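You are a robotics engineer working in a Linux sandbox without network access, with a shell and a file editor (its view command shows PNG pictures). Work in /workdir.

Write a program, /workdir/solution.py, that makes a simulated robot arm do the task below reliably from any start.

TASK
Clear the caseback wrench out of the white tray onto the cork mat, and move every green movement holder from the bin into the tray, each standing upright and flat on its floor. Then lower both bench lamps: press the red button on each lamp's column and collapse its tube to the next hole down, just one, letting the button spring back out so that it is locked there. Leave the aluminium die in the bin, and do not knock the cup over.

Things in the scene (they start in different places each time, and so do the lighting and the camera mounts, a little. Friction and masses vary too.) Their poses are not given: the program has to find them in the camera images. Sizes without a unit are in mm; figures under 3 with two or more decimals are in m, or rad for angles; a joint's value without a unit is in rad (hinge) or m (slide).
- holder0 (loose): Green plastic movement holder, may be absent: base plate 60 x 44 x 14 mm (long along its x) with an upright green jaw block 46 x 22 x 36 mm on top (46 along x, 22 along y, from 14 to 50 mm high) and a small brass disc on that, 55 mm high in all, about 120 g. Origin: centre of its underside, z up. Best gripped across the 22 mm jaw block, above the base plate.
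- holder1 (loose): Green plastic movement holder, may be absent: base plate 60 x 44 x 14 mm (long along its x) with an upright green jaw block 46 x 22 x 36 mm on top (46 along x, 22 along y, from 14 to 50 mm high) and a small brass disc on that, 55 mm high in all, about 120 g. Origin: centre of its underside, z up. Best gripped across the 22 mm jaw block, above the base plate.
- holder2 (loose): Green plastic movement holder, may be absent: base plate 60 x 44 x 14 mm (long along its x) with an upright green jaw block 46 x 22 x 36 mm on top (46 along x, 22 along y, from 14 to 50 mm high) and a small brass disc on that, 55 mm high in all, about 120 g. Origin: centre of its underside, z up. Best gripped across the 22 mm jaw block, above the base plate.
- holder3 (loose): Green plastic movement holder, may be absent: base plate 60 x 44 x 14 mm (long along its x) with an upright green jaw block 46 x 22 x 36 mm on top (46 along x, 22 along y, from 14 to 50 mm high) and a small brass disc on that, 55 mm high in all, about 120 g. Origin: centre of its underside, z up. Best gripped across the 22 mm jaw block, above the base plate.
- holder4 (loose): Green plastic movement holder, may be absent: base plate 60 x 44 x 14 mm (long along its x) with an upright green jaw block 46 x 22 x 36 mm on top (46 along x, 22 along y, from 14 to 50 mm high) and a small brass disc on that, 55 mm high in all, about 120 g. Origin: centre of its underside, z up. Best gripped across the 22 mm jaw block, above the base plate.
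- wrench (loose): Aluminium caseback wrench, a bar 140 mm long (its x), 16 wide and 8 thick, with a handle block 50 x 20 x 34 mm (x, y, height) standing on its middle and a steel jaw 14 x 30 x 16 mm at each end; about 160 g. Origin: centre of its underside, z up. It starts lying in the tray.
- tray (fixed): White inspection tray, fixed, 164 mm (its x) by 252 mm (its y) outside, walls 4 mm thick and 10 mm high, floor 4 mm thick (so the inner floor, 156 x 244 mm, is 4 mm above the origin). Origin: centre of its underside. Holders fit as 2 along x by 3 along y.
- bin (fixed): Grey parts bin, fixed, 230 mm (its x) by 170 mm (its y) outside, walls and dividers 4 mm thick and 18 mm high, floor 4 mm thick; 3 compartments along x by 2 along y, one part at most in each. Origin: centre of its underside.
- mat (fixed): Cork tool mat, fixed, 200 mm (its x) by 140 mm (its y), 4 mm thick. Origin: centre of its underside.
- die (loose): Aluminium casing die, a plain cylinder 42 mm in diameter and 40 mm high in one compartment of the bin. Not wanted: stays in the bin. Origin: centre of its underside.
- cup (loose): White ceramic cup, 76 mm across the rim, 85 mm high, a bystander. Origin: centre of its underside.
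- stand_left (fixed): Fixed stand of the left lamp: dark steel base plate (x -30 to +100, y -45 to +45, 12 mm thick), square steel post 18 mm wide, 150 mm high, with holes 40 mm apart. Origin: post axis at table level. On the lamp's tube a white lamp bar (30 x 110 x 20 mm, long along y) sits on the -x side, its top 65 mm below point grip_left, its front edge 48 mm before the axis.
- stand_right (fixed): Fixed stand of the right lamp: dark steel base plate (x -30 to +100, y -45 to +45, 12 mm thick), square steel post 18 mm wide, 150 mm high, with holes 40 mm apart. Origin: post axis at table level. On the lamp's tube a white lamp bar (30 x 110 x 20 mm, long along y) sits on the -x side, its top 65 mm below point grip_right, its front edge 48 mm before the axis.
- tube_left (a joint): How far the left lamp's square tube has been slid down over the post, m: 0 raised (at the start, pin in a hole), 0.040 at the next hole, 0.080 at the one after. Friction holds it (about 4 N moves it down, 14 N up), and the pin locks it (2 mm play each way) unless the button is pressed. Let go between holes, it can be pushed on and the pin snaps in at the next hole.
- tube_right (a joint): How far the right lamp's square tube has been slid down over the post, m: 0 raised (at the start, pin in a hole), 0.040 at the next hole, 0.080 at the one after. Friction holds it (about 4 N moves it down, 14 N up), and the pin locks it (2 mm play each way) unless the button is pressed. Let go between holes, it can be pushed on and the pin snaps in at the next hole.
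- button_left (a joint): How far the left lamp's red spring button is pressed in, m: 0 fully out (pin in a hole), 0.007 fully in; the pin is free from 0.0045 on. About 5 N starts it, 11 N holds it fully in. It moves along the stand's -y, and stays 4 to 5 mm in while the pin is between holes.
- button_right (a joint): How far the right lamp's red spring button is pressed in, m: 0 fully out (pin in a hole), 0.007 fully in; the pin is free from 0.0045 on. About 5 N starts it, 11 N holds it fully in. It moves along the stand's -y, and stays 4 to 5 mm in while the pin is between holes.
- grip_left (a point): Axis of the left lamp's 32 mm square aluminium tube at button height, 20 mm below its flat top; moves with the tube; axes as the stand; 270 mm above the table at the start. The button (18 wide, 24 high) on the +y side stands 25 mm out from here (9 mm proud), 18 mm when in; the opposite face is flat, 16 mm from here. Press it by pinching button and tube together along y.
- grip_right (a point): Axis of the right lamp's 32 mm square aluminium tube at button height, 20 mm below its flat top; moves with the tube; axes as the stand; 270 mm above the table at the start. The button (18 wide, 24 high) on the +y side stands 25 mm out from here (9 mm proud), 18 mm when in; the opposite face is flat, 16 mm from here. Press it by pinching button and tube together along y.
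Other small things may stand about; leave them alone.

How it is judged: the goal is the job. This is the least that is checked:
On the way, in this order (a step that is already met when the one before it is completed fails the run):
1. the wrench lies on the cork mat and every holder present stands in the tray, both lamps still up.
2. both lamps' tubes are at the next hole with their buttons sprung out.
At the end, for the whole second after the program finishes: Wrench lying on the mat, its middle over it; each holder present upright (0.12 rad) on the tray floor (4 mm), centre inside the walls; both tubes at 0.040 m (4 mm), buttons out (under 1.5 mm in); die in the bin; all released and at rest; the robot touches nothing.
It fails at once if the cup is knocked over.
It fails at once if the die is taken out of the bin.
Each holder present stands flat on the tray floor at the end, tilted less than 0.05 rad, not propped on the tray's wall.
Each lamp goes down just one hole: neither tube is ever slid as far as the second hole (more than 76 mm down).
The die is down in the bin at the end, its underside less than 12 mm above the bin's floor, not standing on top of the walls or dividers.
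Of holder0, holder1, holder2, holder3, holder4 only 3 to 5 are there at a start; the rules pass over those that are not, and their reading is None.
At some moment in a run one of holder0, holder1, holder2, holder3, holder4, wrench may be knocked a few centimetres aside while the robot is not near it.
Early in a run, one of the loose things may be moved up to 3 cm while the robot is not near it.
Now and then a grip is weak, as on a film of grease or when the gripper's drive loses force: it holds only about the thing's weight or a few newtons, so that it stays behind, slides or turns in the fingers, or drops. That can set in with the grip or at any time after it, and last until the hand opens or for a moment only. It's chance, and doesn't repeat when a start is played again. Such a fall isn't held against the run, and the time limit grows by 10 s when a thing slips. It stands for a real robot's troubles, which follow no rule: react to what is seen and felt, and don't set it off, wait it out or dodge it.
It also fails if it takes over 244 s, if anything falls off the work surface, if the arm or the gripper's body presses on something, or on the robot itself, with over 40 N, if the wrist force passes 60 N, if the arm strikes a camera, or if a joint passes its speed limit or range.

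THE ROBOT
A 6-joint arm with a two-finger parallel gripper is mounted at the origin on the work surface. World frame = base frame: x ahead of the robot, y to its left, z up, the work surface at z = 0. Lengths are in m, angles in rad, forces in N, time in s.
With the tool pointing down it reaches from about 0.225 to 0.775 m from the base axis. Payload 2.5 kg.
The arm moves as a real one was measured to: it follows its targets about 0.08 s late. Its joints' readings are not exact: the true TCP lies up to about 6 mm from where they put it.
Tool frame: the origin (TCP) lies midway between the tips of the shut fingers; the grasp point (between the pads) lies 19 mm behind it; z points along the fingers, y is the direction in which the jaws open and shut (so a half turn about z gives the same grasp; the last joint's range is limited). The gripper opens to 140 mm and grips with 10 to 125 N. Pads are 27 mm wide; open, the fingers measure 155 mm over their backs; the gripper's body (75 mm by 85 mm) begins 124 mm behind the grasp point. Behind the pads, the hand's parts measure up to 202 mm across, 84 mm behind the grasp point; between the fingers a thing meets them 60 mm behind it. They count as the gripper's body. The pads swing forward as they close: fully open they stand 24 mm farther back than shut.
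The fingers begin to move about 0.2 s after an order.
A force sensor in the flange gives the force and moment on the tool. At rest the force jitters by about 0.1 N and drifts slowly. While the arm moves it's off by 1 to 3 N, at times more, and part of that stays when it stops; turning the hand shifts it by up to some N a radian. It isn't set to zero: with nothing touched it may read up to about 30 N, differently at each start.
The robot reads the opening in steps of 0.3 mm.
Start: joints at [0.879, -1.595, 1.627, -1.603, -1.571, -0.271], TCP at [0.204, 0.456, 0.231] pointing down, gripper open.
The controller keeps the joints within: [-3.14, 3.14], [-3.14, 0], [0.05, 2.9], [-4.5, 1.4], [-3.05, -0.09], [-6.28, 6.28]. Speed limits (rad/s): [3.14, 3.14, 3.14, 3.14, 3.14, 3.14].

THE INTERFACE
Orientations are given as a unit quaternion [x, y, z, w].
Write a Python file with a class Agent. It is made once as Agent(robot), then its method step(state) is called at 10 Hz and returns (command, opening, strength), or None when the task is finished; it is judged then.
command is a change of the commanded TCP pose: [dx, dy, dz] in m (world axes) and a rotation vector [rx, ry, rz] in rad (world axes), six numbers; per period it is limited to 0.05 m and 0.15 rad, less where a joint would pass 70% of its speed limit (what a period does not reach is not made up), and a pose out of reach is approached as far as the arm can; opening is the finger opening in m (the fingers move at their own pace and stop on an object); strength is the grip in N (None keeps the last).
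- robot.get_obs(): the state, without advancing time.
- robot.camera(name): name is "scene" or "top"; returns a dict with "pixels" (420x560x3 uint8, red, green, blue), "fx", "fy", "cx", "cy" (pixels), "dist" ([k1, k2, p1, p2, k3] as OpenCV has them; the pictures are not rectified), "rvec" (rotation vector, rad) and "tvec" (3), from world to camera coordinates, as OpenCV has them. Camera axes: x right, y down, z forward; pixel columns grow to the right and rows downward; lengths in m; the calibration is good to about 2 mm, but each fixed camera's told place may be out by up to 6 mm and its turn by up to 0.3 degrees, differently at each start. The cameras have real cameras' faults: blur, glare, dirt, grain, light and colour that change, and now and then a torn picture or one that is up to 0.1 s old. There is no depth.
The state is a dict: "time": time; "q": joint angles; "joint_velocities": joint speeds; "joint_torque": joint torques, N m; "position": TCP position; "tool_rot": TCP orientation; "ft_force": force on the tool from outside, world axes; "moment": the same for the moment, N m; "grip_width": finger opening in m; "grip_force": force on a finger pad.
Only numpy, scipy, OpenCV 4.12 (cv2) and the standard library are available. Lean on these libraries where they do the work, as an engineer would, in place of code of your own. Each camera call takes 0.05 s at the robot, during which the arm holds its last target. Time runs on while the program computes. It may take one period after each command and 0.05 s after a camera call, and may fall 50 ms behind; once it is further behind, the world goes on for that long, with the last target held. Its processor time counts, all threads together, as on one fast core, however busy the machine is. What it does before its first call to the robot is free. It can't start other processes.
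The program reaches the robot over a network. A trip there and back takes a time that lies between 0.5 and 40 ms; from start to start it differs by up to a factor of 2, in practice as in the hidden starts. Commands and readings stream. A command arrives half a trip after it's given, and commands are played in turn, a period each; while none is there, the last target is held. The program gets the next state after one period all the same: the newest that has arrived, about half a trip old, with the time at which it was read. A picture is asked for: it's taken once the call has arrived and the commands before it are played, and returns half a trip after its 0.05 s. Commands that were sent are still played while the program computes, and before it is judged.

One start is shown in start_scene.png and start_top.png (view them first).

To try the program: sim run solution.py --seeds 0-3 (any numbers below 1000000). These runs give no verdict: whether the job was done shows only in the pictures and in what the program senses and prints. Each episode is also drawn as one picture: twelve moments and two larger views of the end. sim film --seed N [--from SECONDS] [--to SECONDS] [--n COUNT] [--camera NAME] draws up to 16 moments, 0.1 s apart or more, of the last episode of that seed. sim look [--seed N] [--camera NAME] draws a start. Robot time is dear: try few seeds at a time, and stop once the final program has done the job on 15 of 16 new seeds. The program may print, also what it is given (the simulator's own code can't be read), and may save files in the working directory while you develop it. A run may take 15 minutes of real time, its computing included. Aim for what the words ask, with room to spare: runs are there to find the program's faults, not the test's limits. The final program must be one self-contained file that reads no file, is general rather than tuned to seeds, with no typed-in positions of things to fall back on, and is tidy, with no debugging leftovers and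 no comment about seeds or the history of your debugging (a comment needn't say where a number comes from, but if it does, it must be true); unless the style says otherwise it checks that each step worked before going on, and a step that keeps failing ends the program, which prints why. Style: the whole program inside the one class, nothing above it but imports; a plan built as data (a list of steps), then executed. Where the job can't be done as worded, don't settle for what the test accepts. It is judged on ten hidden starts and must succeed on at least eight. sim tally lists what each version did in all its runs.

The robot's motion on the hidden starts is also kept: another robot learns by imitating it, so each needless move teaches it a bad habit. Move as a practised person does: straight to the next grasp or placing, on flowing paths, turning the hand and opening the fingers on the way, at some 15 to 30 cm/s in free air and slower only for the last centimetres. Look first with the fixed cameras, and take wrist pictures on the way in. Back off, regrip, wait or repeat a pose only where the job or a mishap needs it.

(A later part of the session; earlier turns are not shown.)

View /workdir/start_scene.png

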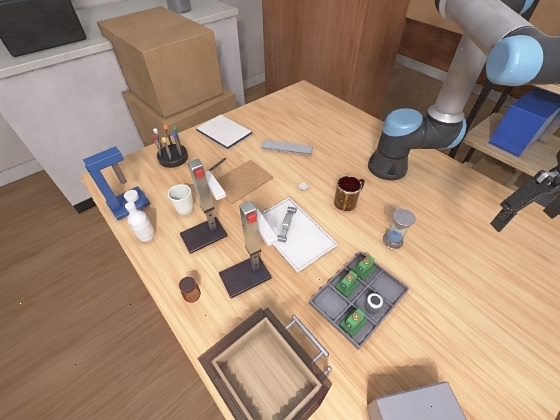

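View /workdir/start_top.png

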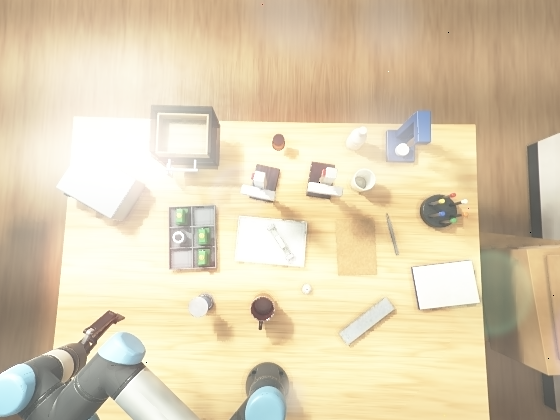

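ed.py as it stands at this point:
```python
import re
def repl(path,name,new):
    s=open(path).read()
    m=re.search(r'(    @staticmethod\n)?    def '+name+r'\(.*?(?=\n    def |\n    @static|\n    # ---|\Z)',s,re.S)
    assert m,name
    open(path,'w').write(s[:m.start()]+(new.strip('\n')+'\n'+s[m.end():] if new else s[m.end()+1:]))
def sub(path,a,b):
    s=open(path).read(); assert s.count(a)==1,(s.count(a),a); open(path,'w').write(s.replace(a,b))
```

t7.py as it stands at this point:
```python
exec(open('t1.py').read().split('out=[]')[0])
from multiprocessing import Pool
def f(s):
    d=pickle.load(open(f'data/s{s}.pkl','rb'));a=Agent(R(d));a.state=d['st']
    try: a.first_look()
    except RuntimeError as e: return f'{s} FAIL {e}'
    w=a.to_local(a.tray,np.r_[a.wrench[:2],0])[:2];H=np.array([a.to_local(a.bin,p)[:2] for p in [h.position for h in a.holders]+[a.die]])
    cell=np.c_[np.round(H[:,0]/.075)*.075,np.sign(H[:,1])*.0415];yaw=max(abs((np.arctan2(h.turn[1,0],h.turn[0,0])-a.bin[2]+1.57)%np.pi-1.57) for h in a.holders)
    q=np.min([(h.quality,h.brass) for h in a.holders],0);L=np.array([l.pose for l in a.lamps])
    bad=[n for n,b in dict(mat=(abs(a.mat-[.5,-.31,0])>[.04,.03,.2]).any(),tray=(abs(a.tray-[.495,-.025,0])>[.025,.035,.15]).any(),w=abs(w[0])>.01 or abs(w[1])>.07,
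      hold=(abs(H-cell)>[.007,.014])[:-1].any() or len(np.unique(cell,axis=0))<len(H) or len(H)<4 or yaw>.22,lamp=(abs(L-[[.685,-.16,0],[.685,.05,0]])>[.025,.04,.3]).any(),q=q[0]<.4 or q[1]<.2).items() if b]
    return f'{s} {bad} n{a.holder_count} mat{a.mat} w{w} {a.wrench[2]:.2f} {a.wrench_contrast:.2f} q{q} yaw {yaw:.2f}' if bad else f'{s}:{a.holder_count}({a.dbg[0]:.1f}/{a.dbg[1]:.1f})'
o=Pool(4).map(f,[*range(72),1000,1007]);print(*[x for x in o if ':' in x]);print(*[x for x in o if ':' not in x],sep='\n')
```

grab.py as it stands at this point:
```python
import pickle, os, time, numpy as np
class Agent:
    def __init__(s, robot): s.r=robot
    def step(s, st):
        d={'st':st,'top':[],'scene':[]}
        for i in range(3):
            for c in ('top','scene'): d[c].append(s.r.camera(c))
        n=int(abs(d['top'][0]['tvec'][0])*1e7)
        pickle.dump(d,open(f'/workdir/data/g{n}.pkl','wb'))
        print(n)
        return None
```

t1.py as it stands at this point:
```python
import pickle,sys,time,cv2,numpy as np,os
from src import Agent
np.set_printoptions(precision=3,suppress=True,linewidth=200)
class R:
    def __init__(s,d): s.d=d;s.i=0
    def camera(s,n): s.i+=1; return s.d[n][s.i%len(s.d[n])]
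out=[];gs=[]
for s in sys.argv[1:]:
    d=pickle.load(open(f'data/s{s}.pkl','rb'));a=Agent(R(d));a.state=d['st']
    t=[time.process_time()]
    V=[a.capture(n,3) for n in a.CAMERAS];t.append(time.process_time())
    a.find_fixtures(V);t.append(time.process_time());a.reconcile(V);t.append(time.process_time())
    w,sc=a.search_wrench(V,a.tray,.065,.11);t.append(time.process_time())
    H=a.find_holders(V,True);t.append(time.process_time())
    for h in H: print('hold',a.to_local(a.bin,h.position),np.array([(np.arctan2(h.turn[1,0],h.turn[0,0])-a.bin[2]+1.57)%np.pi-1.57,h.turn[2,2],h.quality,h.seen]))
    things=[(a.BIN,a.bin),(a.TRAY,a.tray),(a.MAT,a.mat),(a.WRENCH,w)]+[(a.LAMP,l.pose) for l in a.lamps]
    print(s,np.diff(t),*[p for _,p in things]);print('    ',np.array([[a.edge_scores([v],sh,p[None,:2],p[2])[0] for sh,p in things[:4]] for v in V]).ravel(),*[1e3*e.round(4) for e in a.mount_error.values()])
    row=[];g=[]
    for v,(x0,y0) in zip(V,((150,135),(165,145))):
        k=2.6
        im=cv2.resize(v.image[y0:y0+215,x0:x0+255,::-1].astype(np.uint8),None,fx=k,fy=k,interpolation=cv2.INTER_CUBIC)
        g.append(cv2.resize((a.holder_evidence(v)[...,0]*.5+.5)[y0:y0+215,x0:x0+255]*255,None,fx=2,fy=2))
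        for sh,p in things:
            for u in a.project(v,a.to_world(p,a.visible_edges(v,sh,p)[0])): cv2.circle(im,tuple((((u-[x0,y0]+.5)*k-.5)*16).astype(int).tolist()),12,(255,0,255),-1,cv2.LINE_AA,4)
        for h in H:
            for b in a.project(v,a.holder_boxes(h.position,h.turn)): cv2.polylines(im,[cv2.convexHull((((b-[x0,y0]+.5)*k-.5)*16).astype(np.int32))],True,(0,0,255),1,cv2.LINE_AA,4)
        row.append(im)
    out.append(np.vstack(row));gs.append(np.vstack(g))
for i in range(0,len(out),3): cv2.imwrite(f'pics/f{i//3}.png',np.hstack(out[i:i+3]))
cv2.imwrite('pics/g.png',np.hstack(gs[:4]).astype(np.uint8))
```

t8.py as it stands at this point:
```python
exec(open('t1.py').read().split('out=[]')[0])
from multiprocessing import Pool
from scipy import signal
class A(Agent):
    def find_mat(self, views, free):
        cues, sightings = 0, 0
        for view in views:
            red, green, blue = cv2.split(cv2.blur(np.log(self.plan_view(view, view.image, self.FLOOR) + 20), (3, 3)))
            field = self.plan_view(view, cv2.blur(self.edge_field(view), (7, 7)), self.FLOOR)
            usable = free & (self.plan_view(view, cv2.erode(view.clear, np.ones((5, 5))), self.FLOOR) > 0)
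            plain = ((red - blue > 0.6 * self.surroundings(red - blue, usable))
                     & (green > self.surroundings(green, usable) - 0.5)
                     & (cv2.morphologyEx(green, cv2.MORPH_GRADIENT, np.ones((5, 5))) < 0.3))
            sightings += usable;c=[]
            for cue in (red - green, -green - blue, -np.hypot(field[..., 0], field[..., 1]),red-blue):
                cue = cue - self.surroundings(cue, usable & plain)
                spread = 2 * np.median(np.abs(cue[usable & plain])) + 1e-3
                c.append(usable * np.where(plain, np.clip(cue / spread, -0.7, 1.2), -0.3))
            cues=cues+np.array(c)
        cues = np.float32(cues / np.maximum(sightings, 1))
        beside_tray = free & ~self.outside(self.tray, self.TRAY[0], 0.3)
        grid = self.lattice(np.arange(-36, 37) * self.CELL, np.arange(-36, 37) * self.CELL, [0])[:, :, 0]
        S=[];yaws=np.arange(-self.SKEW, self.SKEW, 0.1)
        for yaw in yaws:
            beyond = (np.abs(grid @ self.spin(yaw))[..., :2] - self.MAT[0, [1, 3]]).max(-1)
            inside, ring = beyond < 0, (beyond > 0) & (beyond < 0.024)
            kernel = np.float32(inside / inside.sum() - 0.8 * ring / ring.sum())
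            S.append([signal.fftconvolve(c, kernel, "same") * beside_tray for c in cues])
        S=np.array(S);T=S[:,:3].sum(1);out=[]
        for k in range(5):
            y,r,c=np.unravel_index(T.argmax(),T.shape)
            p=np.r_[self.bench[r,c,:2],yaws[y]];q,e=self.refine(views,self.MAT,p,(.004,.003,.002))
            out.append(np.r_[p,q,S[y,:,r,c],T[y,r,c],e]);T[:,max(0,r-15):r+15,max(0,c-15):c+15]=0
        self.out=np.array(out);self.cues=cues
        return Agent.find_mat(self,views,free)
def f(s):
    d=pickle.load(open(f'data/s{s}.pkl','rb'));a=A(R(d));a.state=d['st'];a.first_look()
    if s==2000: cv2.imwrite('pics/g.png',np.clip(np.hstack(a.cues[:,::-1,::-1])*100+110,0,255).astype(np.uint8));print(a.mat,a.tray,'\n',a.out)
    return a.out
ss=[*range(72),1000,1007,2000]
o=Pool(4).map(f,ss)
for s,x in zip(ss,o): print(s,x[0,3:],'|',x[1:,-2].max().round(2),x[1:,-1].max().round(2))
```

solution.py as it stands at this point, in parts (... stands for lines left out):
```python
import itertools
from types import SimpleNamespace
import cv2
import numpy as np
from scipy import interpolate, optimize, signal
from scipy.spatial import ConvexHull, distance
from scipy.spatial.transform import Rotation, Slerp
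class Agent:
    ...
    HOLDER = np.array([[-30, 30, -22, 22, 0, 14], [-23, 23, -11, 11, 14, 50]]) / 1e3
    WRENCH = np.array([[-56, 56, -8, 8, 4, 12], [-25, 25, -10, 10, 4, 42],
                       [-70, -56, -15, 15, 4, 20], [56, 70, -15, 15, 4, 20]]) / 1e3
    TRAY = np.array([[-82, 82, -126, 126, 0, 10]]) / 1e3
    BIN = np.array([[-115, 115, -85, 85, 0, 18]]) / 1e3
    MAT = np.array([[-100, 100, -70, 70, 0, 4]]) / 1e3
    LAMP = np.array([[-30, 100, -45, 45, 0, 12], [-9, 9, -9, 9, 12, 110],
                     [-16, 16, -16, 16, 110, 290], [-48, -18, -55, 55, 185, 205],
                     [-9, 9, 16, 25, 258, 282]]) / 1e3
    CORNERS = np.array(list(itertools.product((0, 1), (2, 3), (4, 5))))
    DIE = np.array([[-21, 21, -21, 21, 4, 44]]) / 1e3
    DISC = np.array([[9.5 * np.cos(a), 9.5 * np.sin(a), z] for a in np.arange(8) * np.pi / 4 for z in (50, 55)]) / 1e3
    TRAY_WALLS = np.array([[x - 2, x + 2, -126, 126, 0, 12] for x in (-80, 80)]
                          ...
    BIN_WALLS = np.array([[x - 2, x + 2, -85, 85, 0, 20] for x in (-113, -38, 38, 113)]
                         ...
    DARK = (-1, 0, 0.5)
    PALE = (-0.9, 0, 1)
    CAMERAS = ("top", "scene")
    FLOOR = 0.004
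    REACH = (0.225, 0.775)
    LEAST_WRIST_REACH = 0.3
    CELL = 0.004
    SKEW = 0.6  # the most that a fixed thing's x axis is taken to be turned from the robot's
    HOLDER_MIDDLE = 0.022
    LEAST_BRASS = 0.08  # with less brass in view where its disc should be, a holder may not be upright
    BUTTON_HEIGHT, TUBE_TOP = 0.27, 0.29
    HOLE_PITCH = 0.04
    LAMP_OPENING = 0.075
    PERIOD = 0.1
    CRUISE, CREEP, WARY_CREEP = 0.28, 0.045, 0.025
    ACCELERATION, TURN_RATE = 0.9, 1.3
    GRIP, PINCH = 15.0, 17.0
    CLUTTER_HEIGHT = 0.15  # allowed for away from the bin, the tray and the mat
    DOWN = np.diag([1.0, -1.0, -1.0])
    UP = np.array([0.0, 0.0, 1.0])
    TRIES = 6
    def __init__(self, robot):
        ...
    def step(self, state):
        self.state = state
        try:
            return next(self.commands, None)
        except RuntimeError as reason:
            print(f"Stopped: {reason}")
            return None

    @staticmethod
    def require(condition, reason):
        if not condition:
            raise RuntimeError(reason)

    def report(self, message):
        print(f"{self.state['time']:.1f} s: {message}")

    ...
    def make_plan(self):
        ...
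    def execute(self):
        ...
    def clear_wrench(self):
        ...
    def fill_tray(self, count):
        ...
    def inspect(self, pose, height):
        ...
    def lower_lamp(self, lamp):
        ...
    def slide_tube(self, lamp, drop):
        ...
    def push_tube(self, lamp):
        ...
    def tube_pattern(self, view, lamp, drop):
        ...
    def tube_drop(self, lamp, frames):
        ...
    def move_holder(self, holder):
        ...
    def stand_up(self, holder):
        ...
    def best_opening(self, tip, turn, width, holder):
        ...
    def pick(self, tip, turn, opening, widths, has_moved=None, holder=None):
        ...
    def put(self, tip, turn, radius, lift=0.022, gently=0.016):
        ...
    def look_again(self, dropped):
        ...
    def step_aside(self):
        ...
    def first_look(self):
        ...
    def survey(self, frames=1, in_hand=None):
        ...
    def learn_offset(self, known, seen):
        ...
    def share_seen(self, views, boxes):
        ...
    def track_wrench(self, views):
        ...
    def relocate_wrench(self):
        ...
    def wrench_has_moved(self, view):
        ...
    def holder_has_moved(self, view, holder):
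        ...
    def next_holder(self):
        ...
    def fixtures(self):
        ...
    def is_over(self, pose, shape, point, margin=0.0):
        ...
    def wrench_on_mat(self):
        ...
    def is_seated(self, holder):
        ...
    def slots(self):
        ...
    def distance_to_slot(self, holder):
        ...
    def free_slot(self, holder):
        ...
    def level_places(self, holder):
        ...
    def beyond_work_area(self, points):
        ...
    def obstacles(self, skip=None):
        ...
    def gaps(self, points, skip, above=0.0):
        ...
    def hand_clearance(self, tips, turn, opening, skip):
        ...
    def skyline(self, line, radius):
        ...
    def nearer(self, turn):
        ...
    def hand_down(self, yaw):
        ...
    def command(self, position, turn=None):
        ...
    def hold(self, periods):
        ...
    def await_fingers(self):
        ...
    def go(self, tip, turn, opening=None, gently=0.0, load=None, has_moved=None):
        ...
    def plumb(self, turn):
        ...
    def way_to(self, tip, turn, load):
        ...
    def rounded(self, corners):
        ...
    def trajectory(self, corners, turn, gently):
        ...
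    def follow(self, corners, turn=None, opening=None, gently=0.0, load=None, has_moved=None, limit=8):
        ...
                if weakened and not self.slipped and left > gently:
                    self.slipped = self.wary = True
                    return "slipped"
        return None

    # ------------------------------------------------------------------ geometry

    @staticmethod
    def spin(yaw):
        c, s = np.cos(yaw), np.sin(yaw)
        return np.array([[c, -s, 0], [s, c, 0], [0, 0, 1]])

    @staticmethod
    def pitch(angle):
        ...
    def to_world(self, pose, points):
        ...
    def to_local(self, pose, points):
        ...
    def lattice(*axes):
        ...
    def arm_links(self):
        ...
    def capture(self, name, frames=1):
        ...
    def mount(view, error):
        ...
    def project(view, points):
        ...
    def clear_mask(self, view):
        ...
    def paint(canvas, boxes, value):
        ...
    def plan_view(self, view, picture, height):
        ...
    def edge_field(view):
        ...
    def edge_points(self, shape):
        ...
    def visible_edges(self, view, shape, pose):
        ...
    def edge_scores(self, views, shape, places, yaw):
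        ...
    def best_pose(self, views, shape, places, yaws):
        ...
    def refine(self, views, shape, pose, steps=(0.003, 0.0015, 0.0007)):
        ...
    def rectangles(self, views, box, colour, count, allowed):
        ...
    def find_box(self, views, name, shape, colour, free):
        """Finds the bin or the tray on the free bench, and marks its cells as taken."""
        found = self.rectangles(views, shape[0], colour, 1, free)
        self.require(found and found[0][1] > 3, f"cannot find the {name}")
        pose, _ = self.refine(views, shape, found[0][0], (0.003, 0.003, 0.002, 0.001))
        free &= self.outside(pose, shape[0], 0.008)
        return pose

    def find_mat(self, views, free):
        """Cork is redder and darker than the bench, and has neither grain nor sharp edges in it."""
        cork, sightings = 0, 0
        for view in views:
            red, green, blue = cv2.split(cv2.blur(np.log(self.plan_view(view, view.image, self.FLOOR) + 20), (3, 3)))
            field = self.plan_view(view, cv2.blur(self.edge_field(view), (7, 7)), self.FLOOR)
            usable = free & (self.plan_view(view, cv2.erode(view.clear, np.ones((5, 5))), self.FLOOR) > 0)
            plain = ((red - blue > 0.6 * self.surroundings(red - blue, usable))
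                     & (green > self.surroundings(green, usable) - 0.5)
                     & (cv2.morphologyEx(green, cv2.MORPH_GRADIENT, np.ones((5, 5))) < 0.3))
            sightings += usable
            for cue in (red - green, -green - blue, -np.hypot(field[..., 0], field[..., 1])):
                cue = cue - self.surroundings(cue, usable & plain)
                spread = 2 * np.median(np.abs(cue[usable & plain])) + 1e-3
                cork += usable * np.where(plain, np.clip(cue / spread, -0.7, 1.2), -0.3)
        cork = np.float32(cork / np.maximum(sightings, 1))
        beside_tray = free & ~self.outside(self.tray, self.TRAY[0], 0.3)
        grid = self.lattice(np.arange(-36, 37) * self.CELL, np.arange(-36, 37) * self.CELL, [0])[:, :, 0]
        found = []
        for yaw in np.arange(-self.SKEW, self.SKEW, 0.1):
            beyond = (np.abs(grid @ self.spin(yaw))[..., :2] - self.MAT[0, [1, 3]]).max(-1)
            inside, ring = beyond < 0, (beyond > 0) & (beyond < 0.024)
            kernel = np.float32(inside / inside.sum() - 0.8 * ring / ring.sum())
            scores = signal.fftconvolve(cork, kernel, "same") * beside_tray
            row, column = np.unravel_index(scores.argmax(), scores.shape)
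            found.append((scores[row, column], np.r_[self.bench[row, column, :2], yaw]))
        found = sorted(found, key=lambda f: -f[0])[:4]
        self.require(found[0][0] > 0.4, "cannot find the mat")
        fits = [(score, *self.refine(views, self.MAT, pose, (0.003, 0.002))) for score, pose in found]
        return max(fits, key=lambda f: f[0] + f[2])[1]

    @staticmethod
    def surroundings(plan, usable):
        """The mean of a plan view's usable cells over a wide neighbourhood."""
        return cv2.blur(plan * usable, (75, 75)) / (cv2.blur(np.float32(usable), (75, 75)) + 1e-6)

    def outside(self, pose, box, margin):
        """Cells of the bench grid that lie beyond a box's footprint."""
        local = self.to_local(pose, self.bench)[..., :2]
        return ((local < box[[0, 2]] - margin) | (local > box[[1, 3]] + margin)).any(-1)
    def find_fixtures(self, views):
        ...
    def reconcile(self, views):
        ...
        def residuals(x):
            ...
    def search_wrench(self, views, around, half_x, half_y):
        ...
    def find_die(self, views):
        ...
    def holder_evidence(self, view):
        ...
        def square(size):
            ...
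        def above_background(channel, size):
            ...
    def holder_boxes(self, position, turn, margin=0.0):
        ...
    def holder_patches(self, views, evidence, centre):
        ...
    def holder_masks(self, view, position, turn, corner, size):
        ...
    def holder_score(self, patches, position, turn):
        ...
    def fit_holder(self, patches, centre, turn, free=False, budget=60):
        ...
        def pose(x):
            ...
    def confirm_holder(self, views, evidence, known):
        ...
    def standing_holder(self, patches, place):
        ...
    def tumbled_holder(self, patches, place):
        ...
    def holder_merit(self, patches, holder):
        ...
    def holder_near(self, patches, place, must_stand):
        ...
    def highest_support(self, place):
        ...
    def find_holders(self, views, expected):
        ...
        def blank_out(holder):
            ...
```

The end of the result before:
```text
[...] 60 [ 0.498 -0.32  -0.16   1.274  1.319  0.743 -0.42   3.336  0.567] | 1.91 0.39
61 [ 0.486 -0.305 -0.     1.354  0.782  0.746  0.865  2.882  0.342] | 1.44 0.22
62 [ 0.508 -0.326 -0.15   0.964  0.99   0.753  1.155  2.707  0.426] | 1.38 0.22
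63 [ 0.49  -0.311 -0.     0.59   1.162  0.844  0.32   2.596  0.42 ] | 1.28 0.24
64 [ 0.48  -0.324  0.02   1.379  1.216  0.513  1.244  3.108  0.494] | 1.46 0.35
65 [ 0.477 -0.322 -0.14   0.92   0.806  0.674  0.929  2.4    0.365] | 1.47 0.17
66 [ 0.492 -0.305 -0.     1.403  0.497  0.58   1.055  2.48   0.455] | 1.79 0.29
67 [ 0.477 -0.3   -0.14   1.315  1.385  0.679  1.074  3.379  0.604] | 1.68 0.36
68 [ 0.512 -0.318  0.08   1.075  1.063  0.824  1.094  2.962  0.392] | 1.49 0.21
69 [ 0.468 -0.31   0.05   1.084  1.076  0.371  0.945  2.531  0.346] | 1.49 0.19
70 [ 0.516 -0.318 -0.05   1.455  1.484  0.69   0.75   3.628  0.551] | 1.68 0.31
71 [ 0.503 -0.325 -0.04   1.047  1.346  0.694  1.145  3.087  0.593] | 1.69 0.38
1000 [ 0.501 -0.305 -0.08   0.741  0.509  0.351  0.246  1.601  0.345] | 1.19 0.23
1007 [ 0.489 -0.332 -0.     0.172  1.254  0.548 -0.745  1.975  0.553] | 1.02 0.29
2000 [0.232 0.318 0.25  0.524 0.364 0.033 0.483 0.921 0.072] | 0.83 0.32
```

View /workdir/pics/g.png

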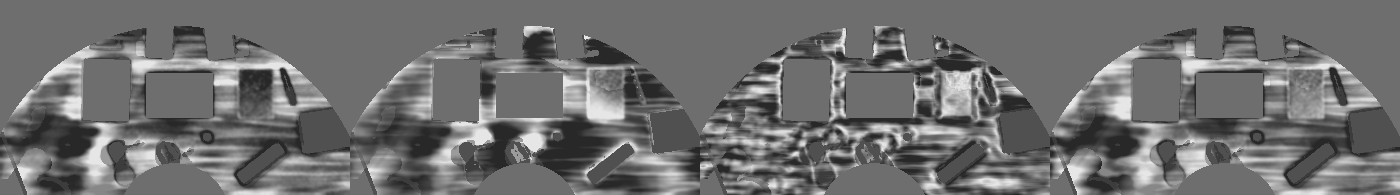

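```bash
cd /workdir && cp src.py src_prev.py && python3 - <<'E'
from ed import *
repl('src.py','find_mat','''    def find_mat(self, views, free):
        """Cork has neither grain nor sharp edges in it, and is mostly redder and darker than the bench."""
        cork, sightings = 0, 0
        for view in views:
            red, green, blue = cv2.split(cv2.blur(np.log(self.plan_view(view, view.image, self.FLOOR) + 20), (3, 3)))
            field = self.plan_view(view, cv2.blur(self.edge_field(view), (7, 7)), self.FLOOR)
            usable = free & (self.plan_view(view, cv2.erode(view.clear, np.ones((5, 5))), self.FLOOR) > 0)
            plain = ((red - blue > 0.6 * self.surroundings(red - blue, usable))
                     & (green > self.surroundings(green, usable) - 0.7)
                     & (cv2.morphologyEx(green, cv2.MORPH_GRADIENT, np.ones((5, 5))) < 0.3))
            sightings += usable
            for cue, weight in ((-np.hypot(field[..., 0], field[..., 1]), 2), (red - green, 0.5), (-green - blue, 0.5)):
                cue = cue - self.surroundings(cue, usable & plain)
                spread = 2 * np.median(np.abs(cue[usable & plain])) + 1e-3
                cork += weight * usable * np.where(plain, np.clip(cue / spread, -0.7, 1.2), -0.3)
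        cork = np.float32(cork / np.maximum(sightings, 1))
        beside_tray = free & ~self.outside(self.tray, self.TRAY[0], 0.3)
        grid = self.lattice(np.arange(-36, 37) * self.CELL, np.arange(-36, 37) * self.CELL, [0])[:, :, 0]
        found = []
        for yaw in np.arange(-self.SKEW, self.SKEW, 0.1):
            beyond = (np.abs(grid @ self.spin(yaw))[..., :2] - self.MAT[0, [1, 3]]).max(-1)
            inside, ring = beyond < 0, (beyond > 0) & (beyond < 0.024)
            kernel = np.float32(inside / inside.sum() - 0.8 * ring / ring.sum())
            scores = signal.fftconvolve(cork, kernel, "same") * beside_tray
            for _ in range(2):
                _, score, _, (column, row) = cv2.minMaxLoc(scores)
                cv2.circle(scores, (column, row), 15, 0, -1)
                found.append((score, np.r_[self.bench[row, column, :2], yaw]))
        found = sorted(found, key=lambda f: -f[0])[:6]
        fits = [(score, *self.refine(views, self.MAT, pose, (0.004, 0.002))) for score, pose in found]
        score, pose, outline = max(fits, key=lambda f: f[0] + 2 * f[2])
        self.dbg = (score, outline, max([0]+[f[0] for f in found_all if np.linalg.norm(f[1][:2]-pose[:2])>.06])) #DBG
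        self.require(score + 2 * outline > 1.0, "cannot find the mat")
        return pose
''')
sub('src.py',"        found = sorted(found, key=lambda f: -f[0])[:6]\n","        found_all = found #DBG\n        found = sorted(found, key=lambda f: -f[0])[:6]\n")
E
sed -i 's/1000,1007\]/1000,1007,2000]/; s/({a.dbg\[0\]:.1f}\/{a.dbg\[1\]:.1f})/({a.dbg[0]:.2f} e{a.dbg[1]:.2f} r{a.dbg[2]:.2f})/' t7.py; OPENBLAS_NUM_THREADS=1 python3 t7.py
rm -f data/g*.pkl; sim run grab.py --seeds 100-139 > data/grab.txt; ls data/g*.pkl | wc -l; head -8 data/grab.txt
```

```text
0:4(1.93 e0.46 r0.94) 1:4(1.91 e0.40 r1.22) 2:3(2.48 e0.39 r1.36) 3:3(2.80 e0.60 r1.42) 4:4(2.45 e0.53 r0.00) 5:5(2.18 e0.31 r1.28) 6:4(2.49 e0.49 r1.20) 7:4(2.60 e0.50 r1.16) 8:5(2.72 e0.52 r1.38) 9:4(1.84 e0.29 r1.11) 10:3(2.63 e0.41 r0.00) 11:3(1.11 e0.63 r0.74) 13:3(2.07 e0.40 r1.32) 14:5(1.87 e0.29 r1.13) 15:3(2.04 e0.42 r1.29) 16:3(1.98 e0.26 r1.17) 17:3(2.40 e0.37 r1.25) 18:4(2.27 e0.41 r1.12) 19:4(2.36 e0.41 r1.12) 20:4(2.37 e0.44 r1.26) 21:3(1.74 e0.36 r0.00) 22:4(2.47 e0.49 r1.31) 23:4(2.60 e0.38 r1.30) 24:4(2.82 e0.42 r1.34) 25:5(2.26 e0.65 r1.30) 26:3(2.46 e0.34 r1.13) 27:3(2.10 e0.36 r1.20) 28:4(3.18 e0.50 r1.52) 29:3(2.21 e0.47 r1.20) 30:3(2.07 e0.39 r1.33) 31:5(1.90 e0.30 r1.08) 32:3(2.54 e0.32 r1.38) 33:4(2.64 e0.52 r1.24) 34:4(2.72 e0.55 r1.14) 35:3(2.15 e0.44 r0.97) 36:5(2.62 e0.46 r1.28) 37:4(2.81 e0.46 r1.39) 38:4(1.84 e0.38 r1.32) 39:5(1.76 e0.38 r1.01) 40:4(2.91 e0.38 r1.46) 41:5(2.62 e0.49 r1.24) 42:4(2.80 e0.60 r1.71) 43:3(2.23 e0.55 r1.28) 44:4(2.34 e0.62 r1.26) 45:4(2.26 e0.31 r1.13) 46:5(3.00 e0.52 r1.46) 47:4(2.95 e0.44 r1.29) 48:5(2.49 e0.36 r1.14) 49:4(2.11 e0.45 r0.99) 50:3(3.00 e0.41 r1.29) 51:5(2.55 e0.42 r1.20) 52:3(2.59 e0.45 r1.29) 53:3(1.66 e0.32 r0.86) 54:4(1.88 e0.41 r1.11) 55:4(1.73 e0.28 r0.00) 57:3(1.77 e0.39 r1.09) 58:3(2.25 e0.63 r1.13) 59:4(2.09 e0.47 r0.00) 60:4(2.82 e0.57 r1.43) 61:5(2.60 e0.34 r1.23) 62:3(2.49 e0.42 r1.29) 63:5(2.59 e0.42 r0.00) 64:4(2.34 e0.49 r1.14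) 65:5(2.26 e0.37 r1.23) 66:3(2.25 e0.41 r1.45) 67:3(2.71 e0.62 r1.34) 68:3(2.66 e0.39 r1.36) 69:3(1.92 e0.35 r1.18) 70:3(2.87 e0.55 r1.56) 71:5(2.60 e0.61 r1.31) 1000:3(1.33 e0.35 r0.93) 1007:3(1.86 e0.55 r0.78) 2000:3(1.47 e0.29 r0.84)
12 ['mat'] n4 mat[ 0.514 -0.344 -0.1  ] w[0.003 0.053] 0.88 0.40 q[0.72  0.509] yaw 0.06
56 ['tray'] n5 mat[ 0.51  -0.326  0.02 ] w[0.    0.011] 0.40 0.20 q[0.544 0.3  ] yaw 0.07
40
seed 100: ran (1.62 s)
  peaks (forces smoothed over 0.04 s; joint_speed as a share of its limit): {'wrist_N': 0.02, 'joint_speed': 0.0}
  printed:
    143075
seed 101: ran (1.62 s)
  peaks (forces smoothed over 0.04 s; joint_speed as a share of its limit): {'wrist_N': 0.02, 'joint_speed': 0.0}
  printed:
    80990
```

```bash
cd /workdir && python3 - <<'E'
import re,os
for s,n in re.findall(r'seed (\d+):.*?printed:\s+(\d+)',open('data/grab.txt').read(),re.S): os.rename(f'data/g{n}.pkl',f'data/s{s}.pkl')
E
sed 's/\[\*range(72),1000,1007,2000\]/range(100,140)/' t7.py > t7b.py; OPENBLAS_NUM_THREADS=1 python3 t7b.py
cat > t9.py <<'E'
exec(open('t1.py').read().split('out=[]')[0])
from multiprocessing import Pool
def f(s):
    d=pickle.load(open(f'data/s{s}.pkl','rb'));a=Agent(R(d));a.state=d['st'];a.first_look()
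    v=a.capture('top',3);P=a.project(v,a.to_world(a.mat,a.MAT[0,a.CORNERS][1::2]));c=P.mean(0).astype(int)
    im=cv2.resize(v.image[c[1]-45:c[1]+45,c[0]-45:c[0]+45,::-1].astype(np.uint8),None,fx=2,fy=2,interpolation=cv2.INTER_CUBIC)
    for p in P: cv2.circle(im,tuple(((p-c+45)*2).astype(int).tolist()),2,(255,0,0),-1)
    cv2.putText(im,str(s),(2,12),0,.45,(0,0,0));return im
o=Pool(4).map(f,[12,11,1000,2000,53,*range(100,140)])
cv2.imwrite('pics/g.png',np.vstack([np.hstack(o[i:i+9]) for i in range(0,45,9)]))
E
OPENBLAS_NUM_THREADS=1 python3 t9.py
```

View /workdir/pics/g.png

```text
100:5(2.36 e0.34 r1.28) 101:3(2.79 e0.45 r1.32) 102:3(2.76 e0.50 r1.28) 103:3(2.85 e0.36 r1.25) 104:3(2.88 e0.57 r1.23) 106:3(1.77 e0.32 r1.10) 107:5(2.43 e0.46 r1.25) 108:4(2.42 e0.46 r1.13) 109:4(2.56 e0.26 r1.08) 110:4(2.44 e0.38 r1.17) 111:3(3.08 e0.48 r1.46) 112:5(2.36 e0.39 r1.18) 113:5(2.84 e0.52 r1.64) 114:3(1.81 e0.38 r0.92) 115:5(2.23 e0.36 r1.30) 116:3(2.01 e0.41 r1.40) 117:3(2.57 e0.52 r1.30) 118:4(1.26 e0.42 r0.76) 119:5(2.46 e0.35 r1.34) 121:3(2.80 e0.42 r1.49) 122:4(2.14 e0.35 r0.98) 123:5(1.41 e0.23 r0.93) 124:4(2.49 e0.49 r1.39) 125:3(1.68 e0.43 r1.15) 126:4(2.06 e0.35 r1.15) 127:5(2.10 e0.41 r0.95) 128:3(2.83 e0.33 r1.28) 129:4(2.51 e0.43 r1.42) 130:3(2.21 e0.46 r1.15) 131:3(2.59 e0.41 r1.25) 132:3(2.35 e0.50 r1.19) 133:3(2.96 e0.54 r1.37) 134:4(1.90 e0.36 r1.37) 135:4(1.15 e0.27 r0.83) 137:4(2.02 e0.50 r1.32) 138:5(2.70 e0.48 r1.38) 139:4(2.67 e0.53 r1.38)
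105 ['hold'] n4 mat[ 0.512 -0.31   0.06 ] w[-0.003  0.011] 0.49 0.38 q[0.598 0.256] yaw 0.06
120 ['tray'] n4 mat[ 0.526 -0.314 -0.02 ] w[-0.001 -0.039] 0.39 0.23 q[0.624 0.436] yaw 0.05
136 ['hold'] n5 mat[ 0.482 -0.302 -0.1  ] w[0.006 0.057] 0.79 0.38 q[0.627 0.386] yaw 0.06
```

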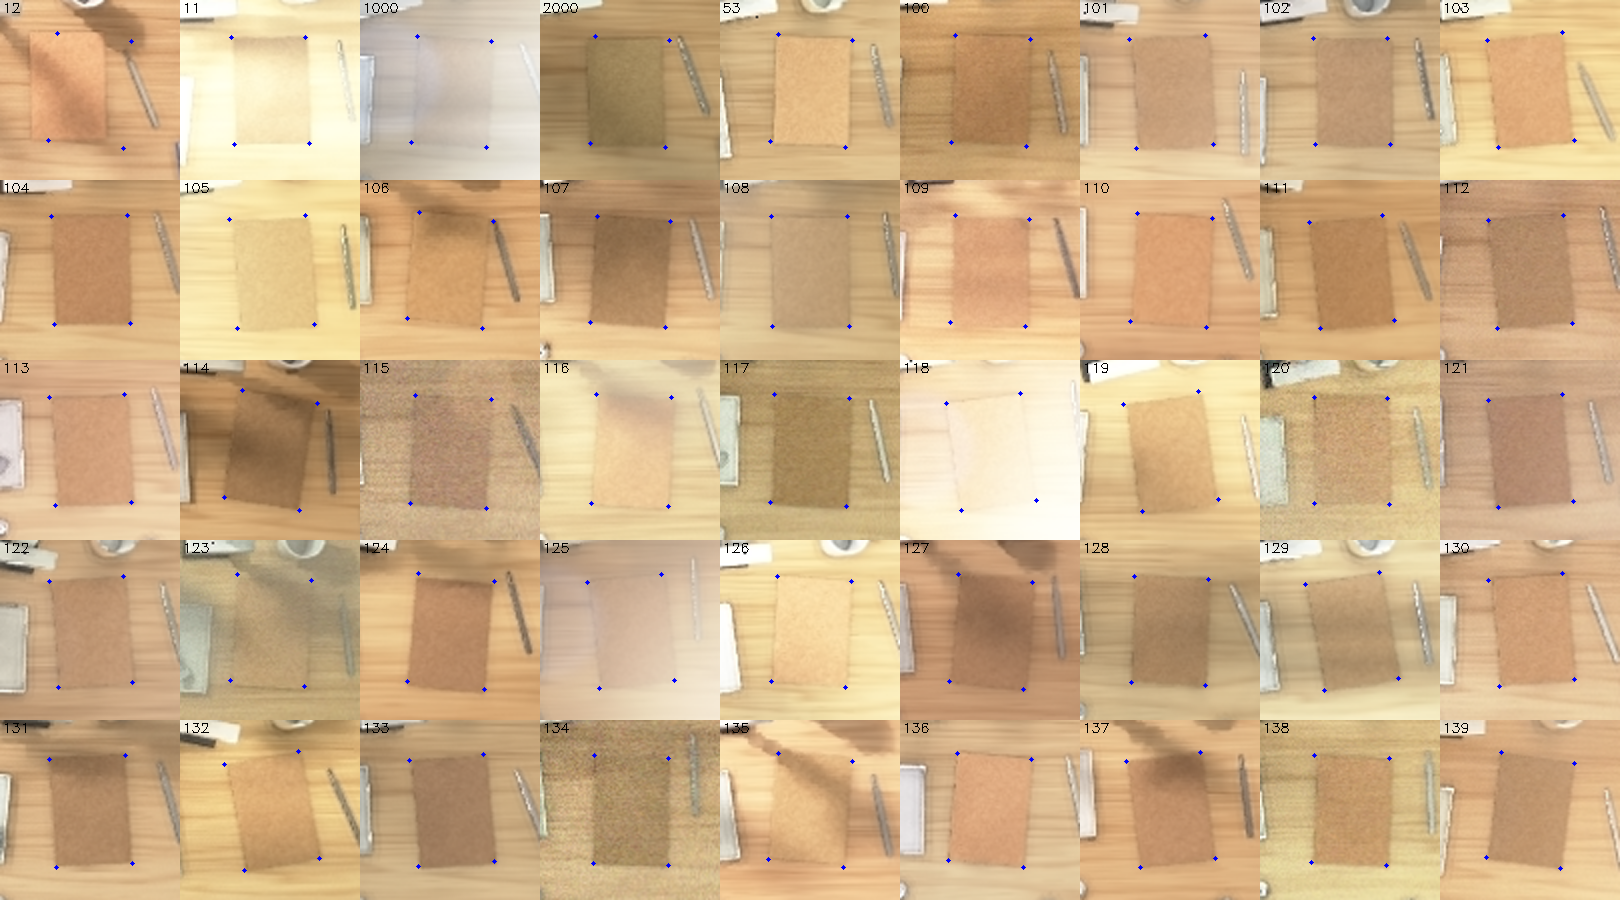

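```bash
cd /workdir && python3 - <<'E'
s=open('src.py').read()
a=s.index('            scores = signal.fftconvolve(cork');b=s.index('    @staticmethod\n    def surroundings')
s=s[:a]+'''            scores = signal.fftconvolve(cork, kernel, "same")[beside_tray]
            likely = np.argsort(-scores)[:400]
            places = self.bench[beside_tray][likely, :2]
            scores = scores[likely] + 3 * self.edge_scores(views, self.MAT, places, yaw)
            found.append((scores.max(), np.r_[places[scores.argmax()], yaw]))
        score, pose = max(found, key=lambda f: f[0])
        self.require(score > 1.2, "cannot find the mat")
        self.dbg = (score,0,0) #DBG
        return self.refine(views, self.MAT, pose, (0.002,))[0]

'''+s[b:]
open('src.py','w').write(s)
E
sed -i 's/1000,1007,2000\]/*range(100,140),1000,1007,2000]/; s/ e{a.dbg\[1\]:.2f} r{a.dbg\[2\]:.2f}//' t7.py; OPENBLAS_NUM_THREADS=1 python3 t7.py; OPENBLAS_NUM_THREADS=1 python3 t9.py; cp pics/g.png pics/m.png
cat > t10.py <<'E'
exec(open('t1.py').read().split('out=[]')[0])
o=[]
for s in (105,120,136):
    d=pickle.load(open(f'data/s{s}.pkl','rb'));a=Agent(R(d));a.state=d['st'];a.first_look();r=[]
    print(a.tray,np.array([a.to_local(a.bin,p)[:2] for p in [h.position for h in a.holders]+[a.die]]))
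    for n in a.CAMERAS:
        v=a.capture(n,3);c=a.project(v,np.r_[a.bin[:2],0][None])[0].astype(int)
        im=cv2.resize(v.image[c[1]-55:c[1]+55,c[0]-55:c[0]+55,::-1].astype(np.uint8),None,fx=4,fy=4,interpolation=cv2.INTER_CUBIC)
        for h in a.holders:
            for b in a.project(v,a.holder_boxes(h.position,h.turn)): cv2.polylines(im,[cv2.convexHull(((b-c+55.4)*4).astype(np.int32))],True,(0,0,255))
        cv2.circle(im,tuple(((a.project(v,np.r_[a.die[:2],.044][None])[0]-c+55)*4).astype(int).tolist()),4,(255,0,0),-1);r.append(im)
    o.append(np.vstack(r))
cv2.imwrite('pics/g.png',np.hstack(o))
E
python3 t10.py
```

View /workdir/pics/m.png

View /workdir/pics/g.png

```text
0:4(3.01) 1:4(3.02) 2:3(3.62) 3:3(4.57) 4:4(3.89) 5:5(3.00) 6:4(3.86) 7:4(3.90) 8:5(4.19) 9:4(2.58) 10:3(3.65) 11:3(2.94) 12:4(2.29) 13:3(3.01) 14:5(2.64) 15:3(3.07) 16:3(2.63) 17:3(3.43) 18:4(3.29) 19:4(3.46) 20:4(3.57) 21:3(2.53) 22:4(3.69) 23:4(3.57) 24:4(3.94) 25:5(3.88) 26:3(3.37) 27:3(3.05) 28:4(4.52) 29:3(3.41) 30:3(3.16) 31:5(2.61) 32:3(3.43) 33:4(3.99) 34:4(4.15) 35:3(3.35) 36:5(3.84) 37:4(4.00) 38:4(2.65) 39:5(2.63) 40:4(3.98) 41:5(4.06) 42:4(4.27) 43:3(3.76) 44:4(3.98) 45:4(3.05) 46:5(4.56) 47:4(4.11) 48:5(3.37) 49:4(3.30) 50:3(4.10) 51:5(3.69) 52:3(3.80) 53:3(2.45) 54:4(2.67) 55:4(2.43) 57:3(2.88) 58:3(3.93) 59:4(3.13) 60:4(4.25) 61:5(3.48) 62:3(3.54) 63:5(3.71) 64:4(3.70) 65:5(3.19) 66:3(3.33) 67:3(4.28) 68:3(3.66) 69:3(2.73) 70:3(4.32) 71:5(4.13) 100:5(3.16) 101:3(4.01) 102:3(4.09) 103:3(3.88) 104:3(4.48) 106:3(2.51) 107:5(3.66) 108:4(3.56) 109:4(3.18) 110:4(3.49) 111:3(4.34) 112:5(3.49) 113:5(4.17) 114:3(2.60) 115:5(3.21) 116:3(2.96) 117:3(3.84) 118:4(2.44) 119:5(3.34) 121:3(3.84) 122:4(2.94) 123:5(1.93) 124:4(3.87) 125:3(2.83) 126:4(2.81) 127:5(3.25) 128:3(3.68) 129:4(3.67) 130:3(3.46) 131:3(3.60) 132:3(3.67) 133:3(4.44) 134:4(2.69) 135:4(1.78) 137:4(3.25) 138:5(3.90) 139:4(4.23) 1000:3(2.25) 1007:3(3.40) 2000:3(2.52)
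56 ['tray'] n5 mat[ 0.51  -0.326  0.02 ] w[0.    0.011] 0.40 0.20 q[0.544 0.3  ] yaw 0.07
105 ['hold'] n4 mat[ 0.514 -0.324  0.08 ] w[-0.003  0.011] 0.49 0.38 q[0.598 0.261] yaw 0.07
120 ['tray'] n4 mat[ 0.526 -0.314 -0.02 ] w[-0.001 -0.039] 0.39 0.23 q[0.624 0.436] yaw 0.05
136 ['hold'] n5 mat[ 0.482 -0.302 -0.1  ] w[0.006 0.057] 0.79 0.38 q[0.627 0.386] yaw 0.06
[0.505 0.004 0.007] [[-0.066 -0.045]
 [ 0.003  0.043]
 [ 0.008 -0.042]
 [ 0.078 -0.048]
 [-0.074  0.044]]
[ 0.506 -0.061  0.037] [[-0.075  0.042]
 [ 0.074  0.051]
 [-0.001  0.04 ]
 [-0.001 -0.042]
 [-0.073 -0.036]]
[ 0.489 -0.053 -0.026] [[-0.076  0.036]
 [ 0.073  0.028]
 [-0.076 -0.055]
 [-0.001 -0.049]
 [ 0.074 -0.056]
 [ 0.001  0.038]]
```

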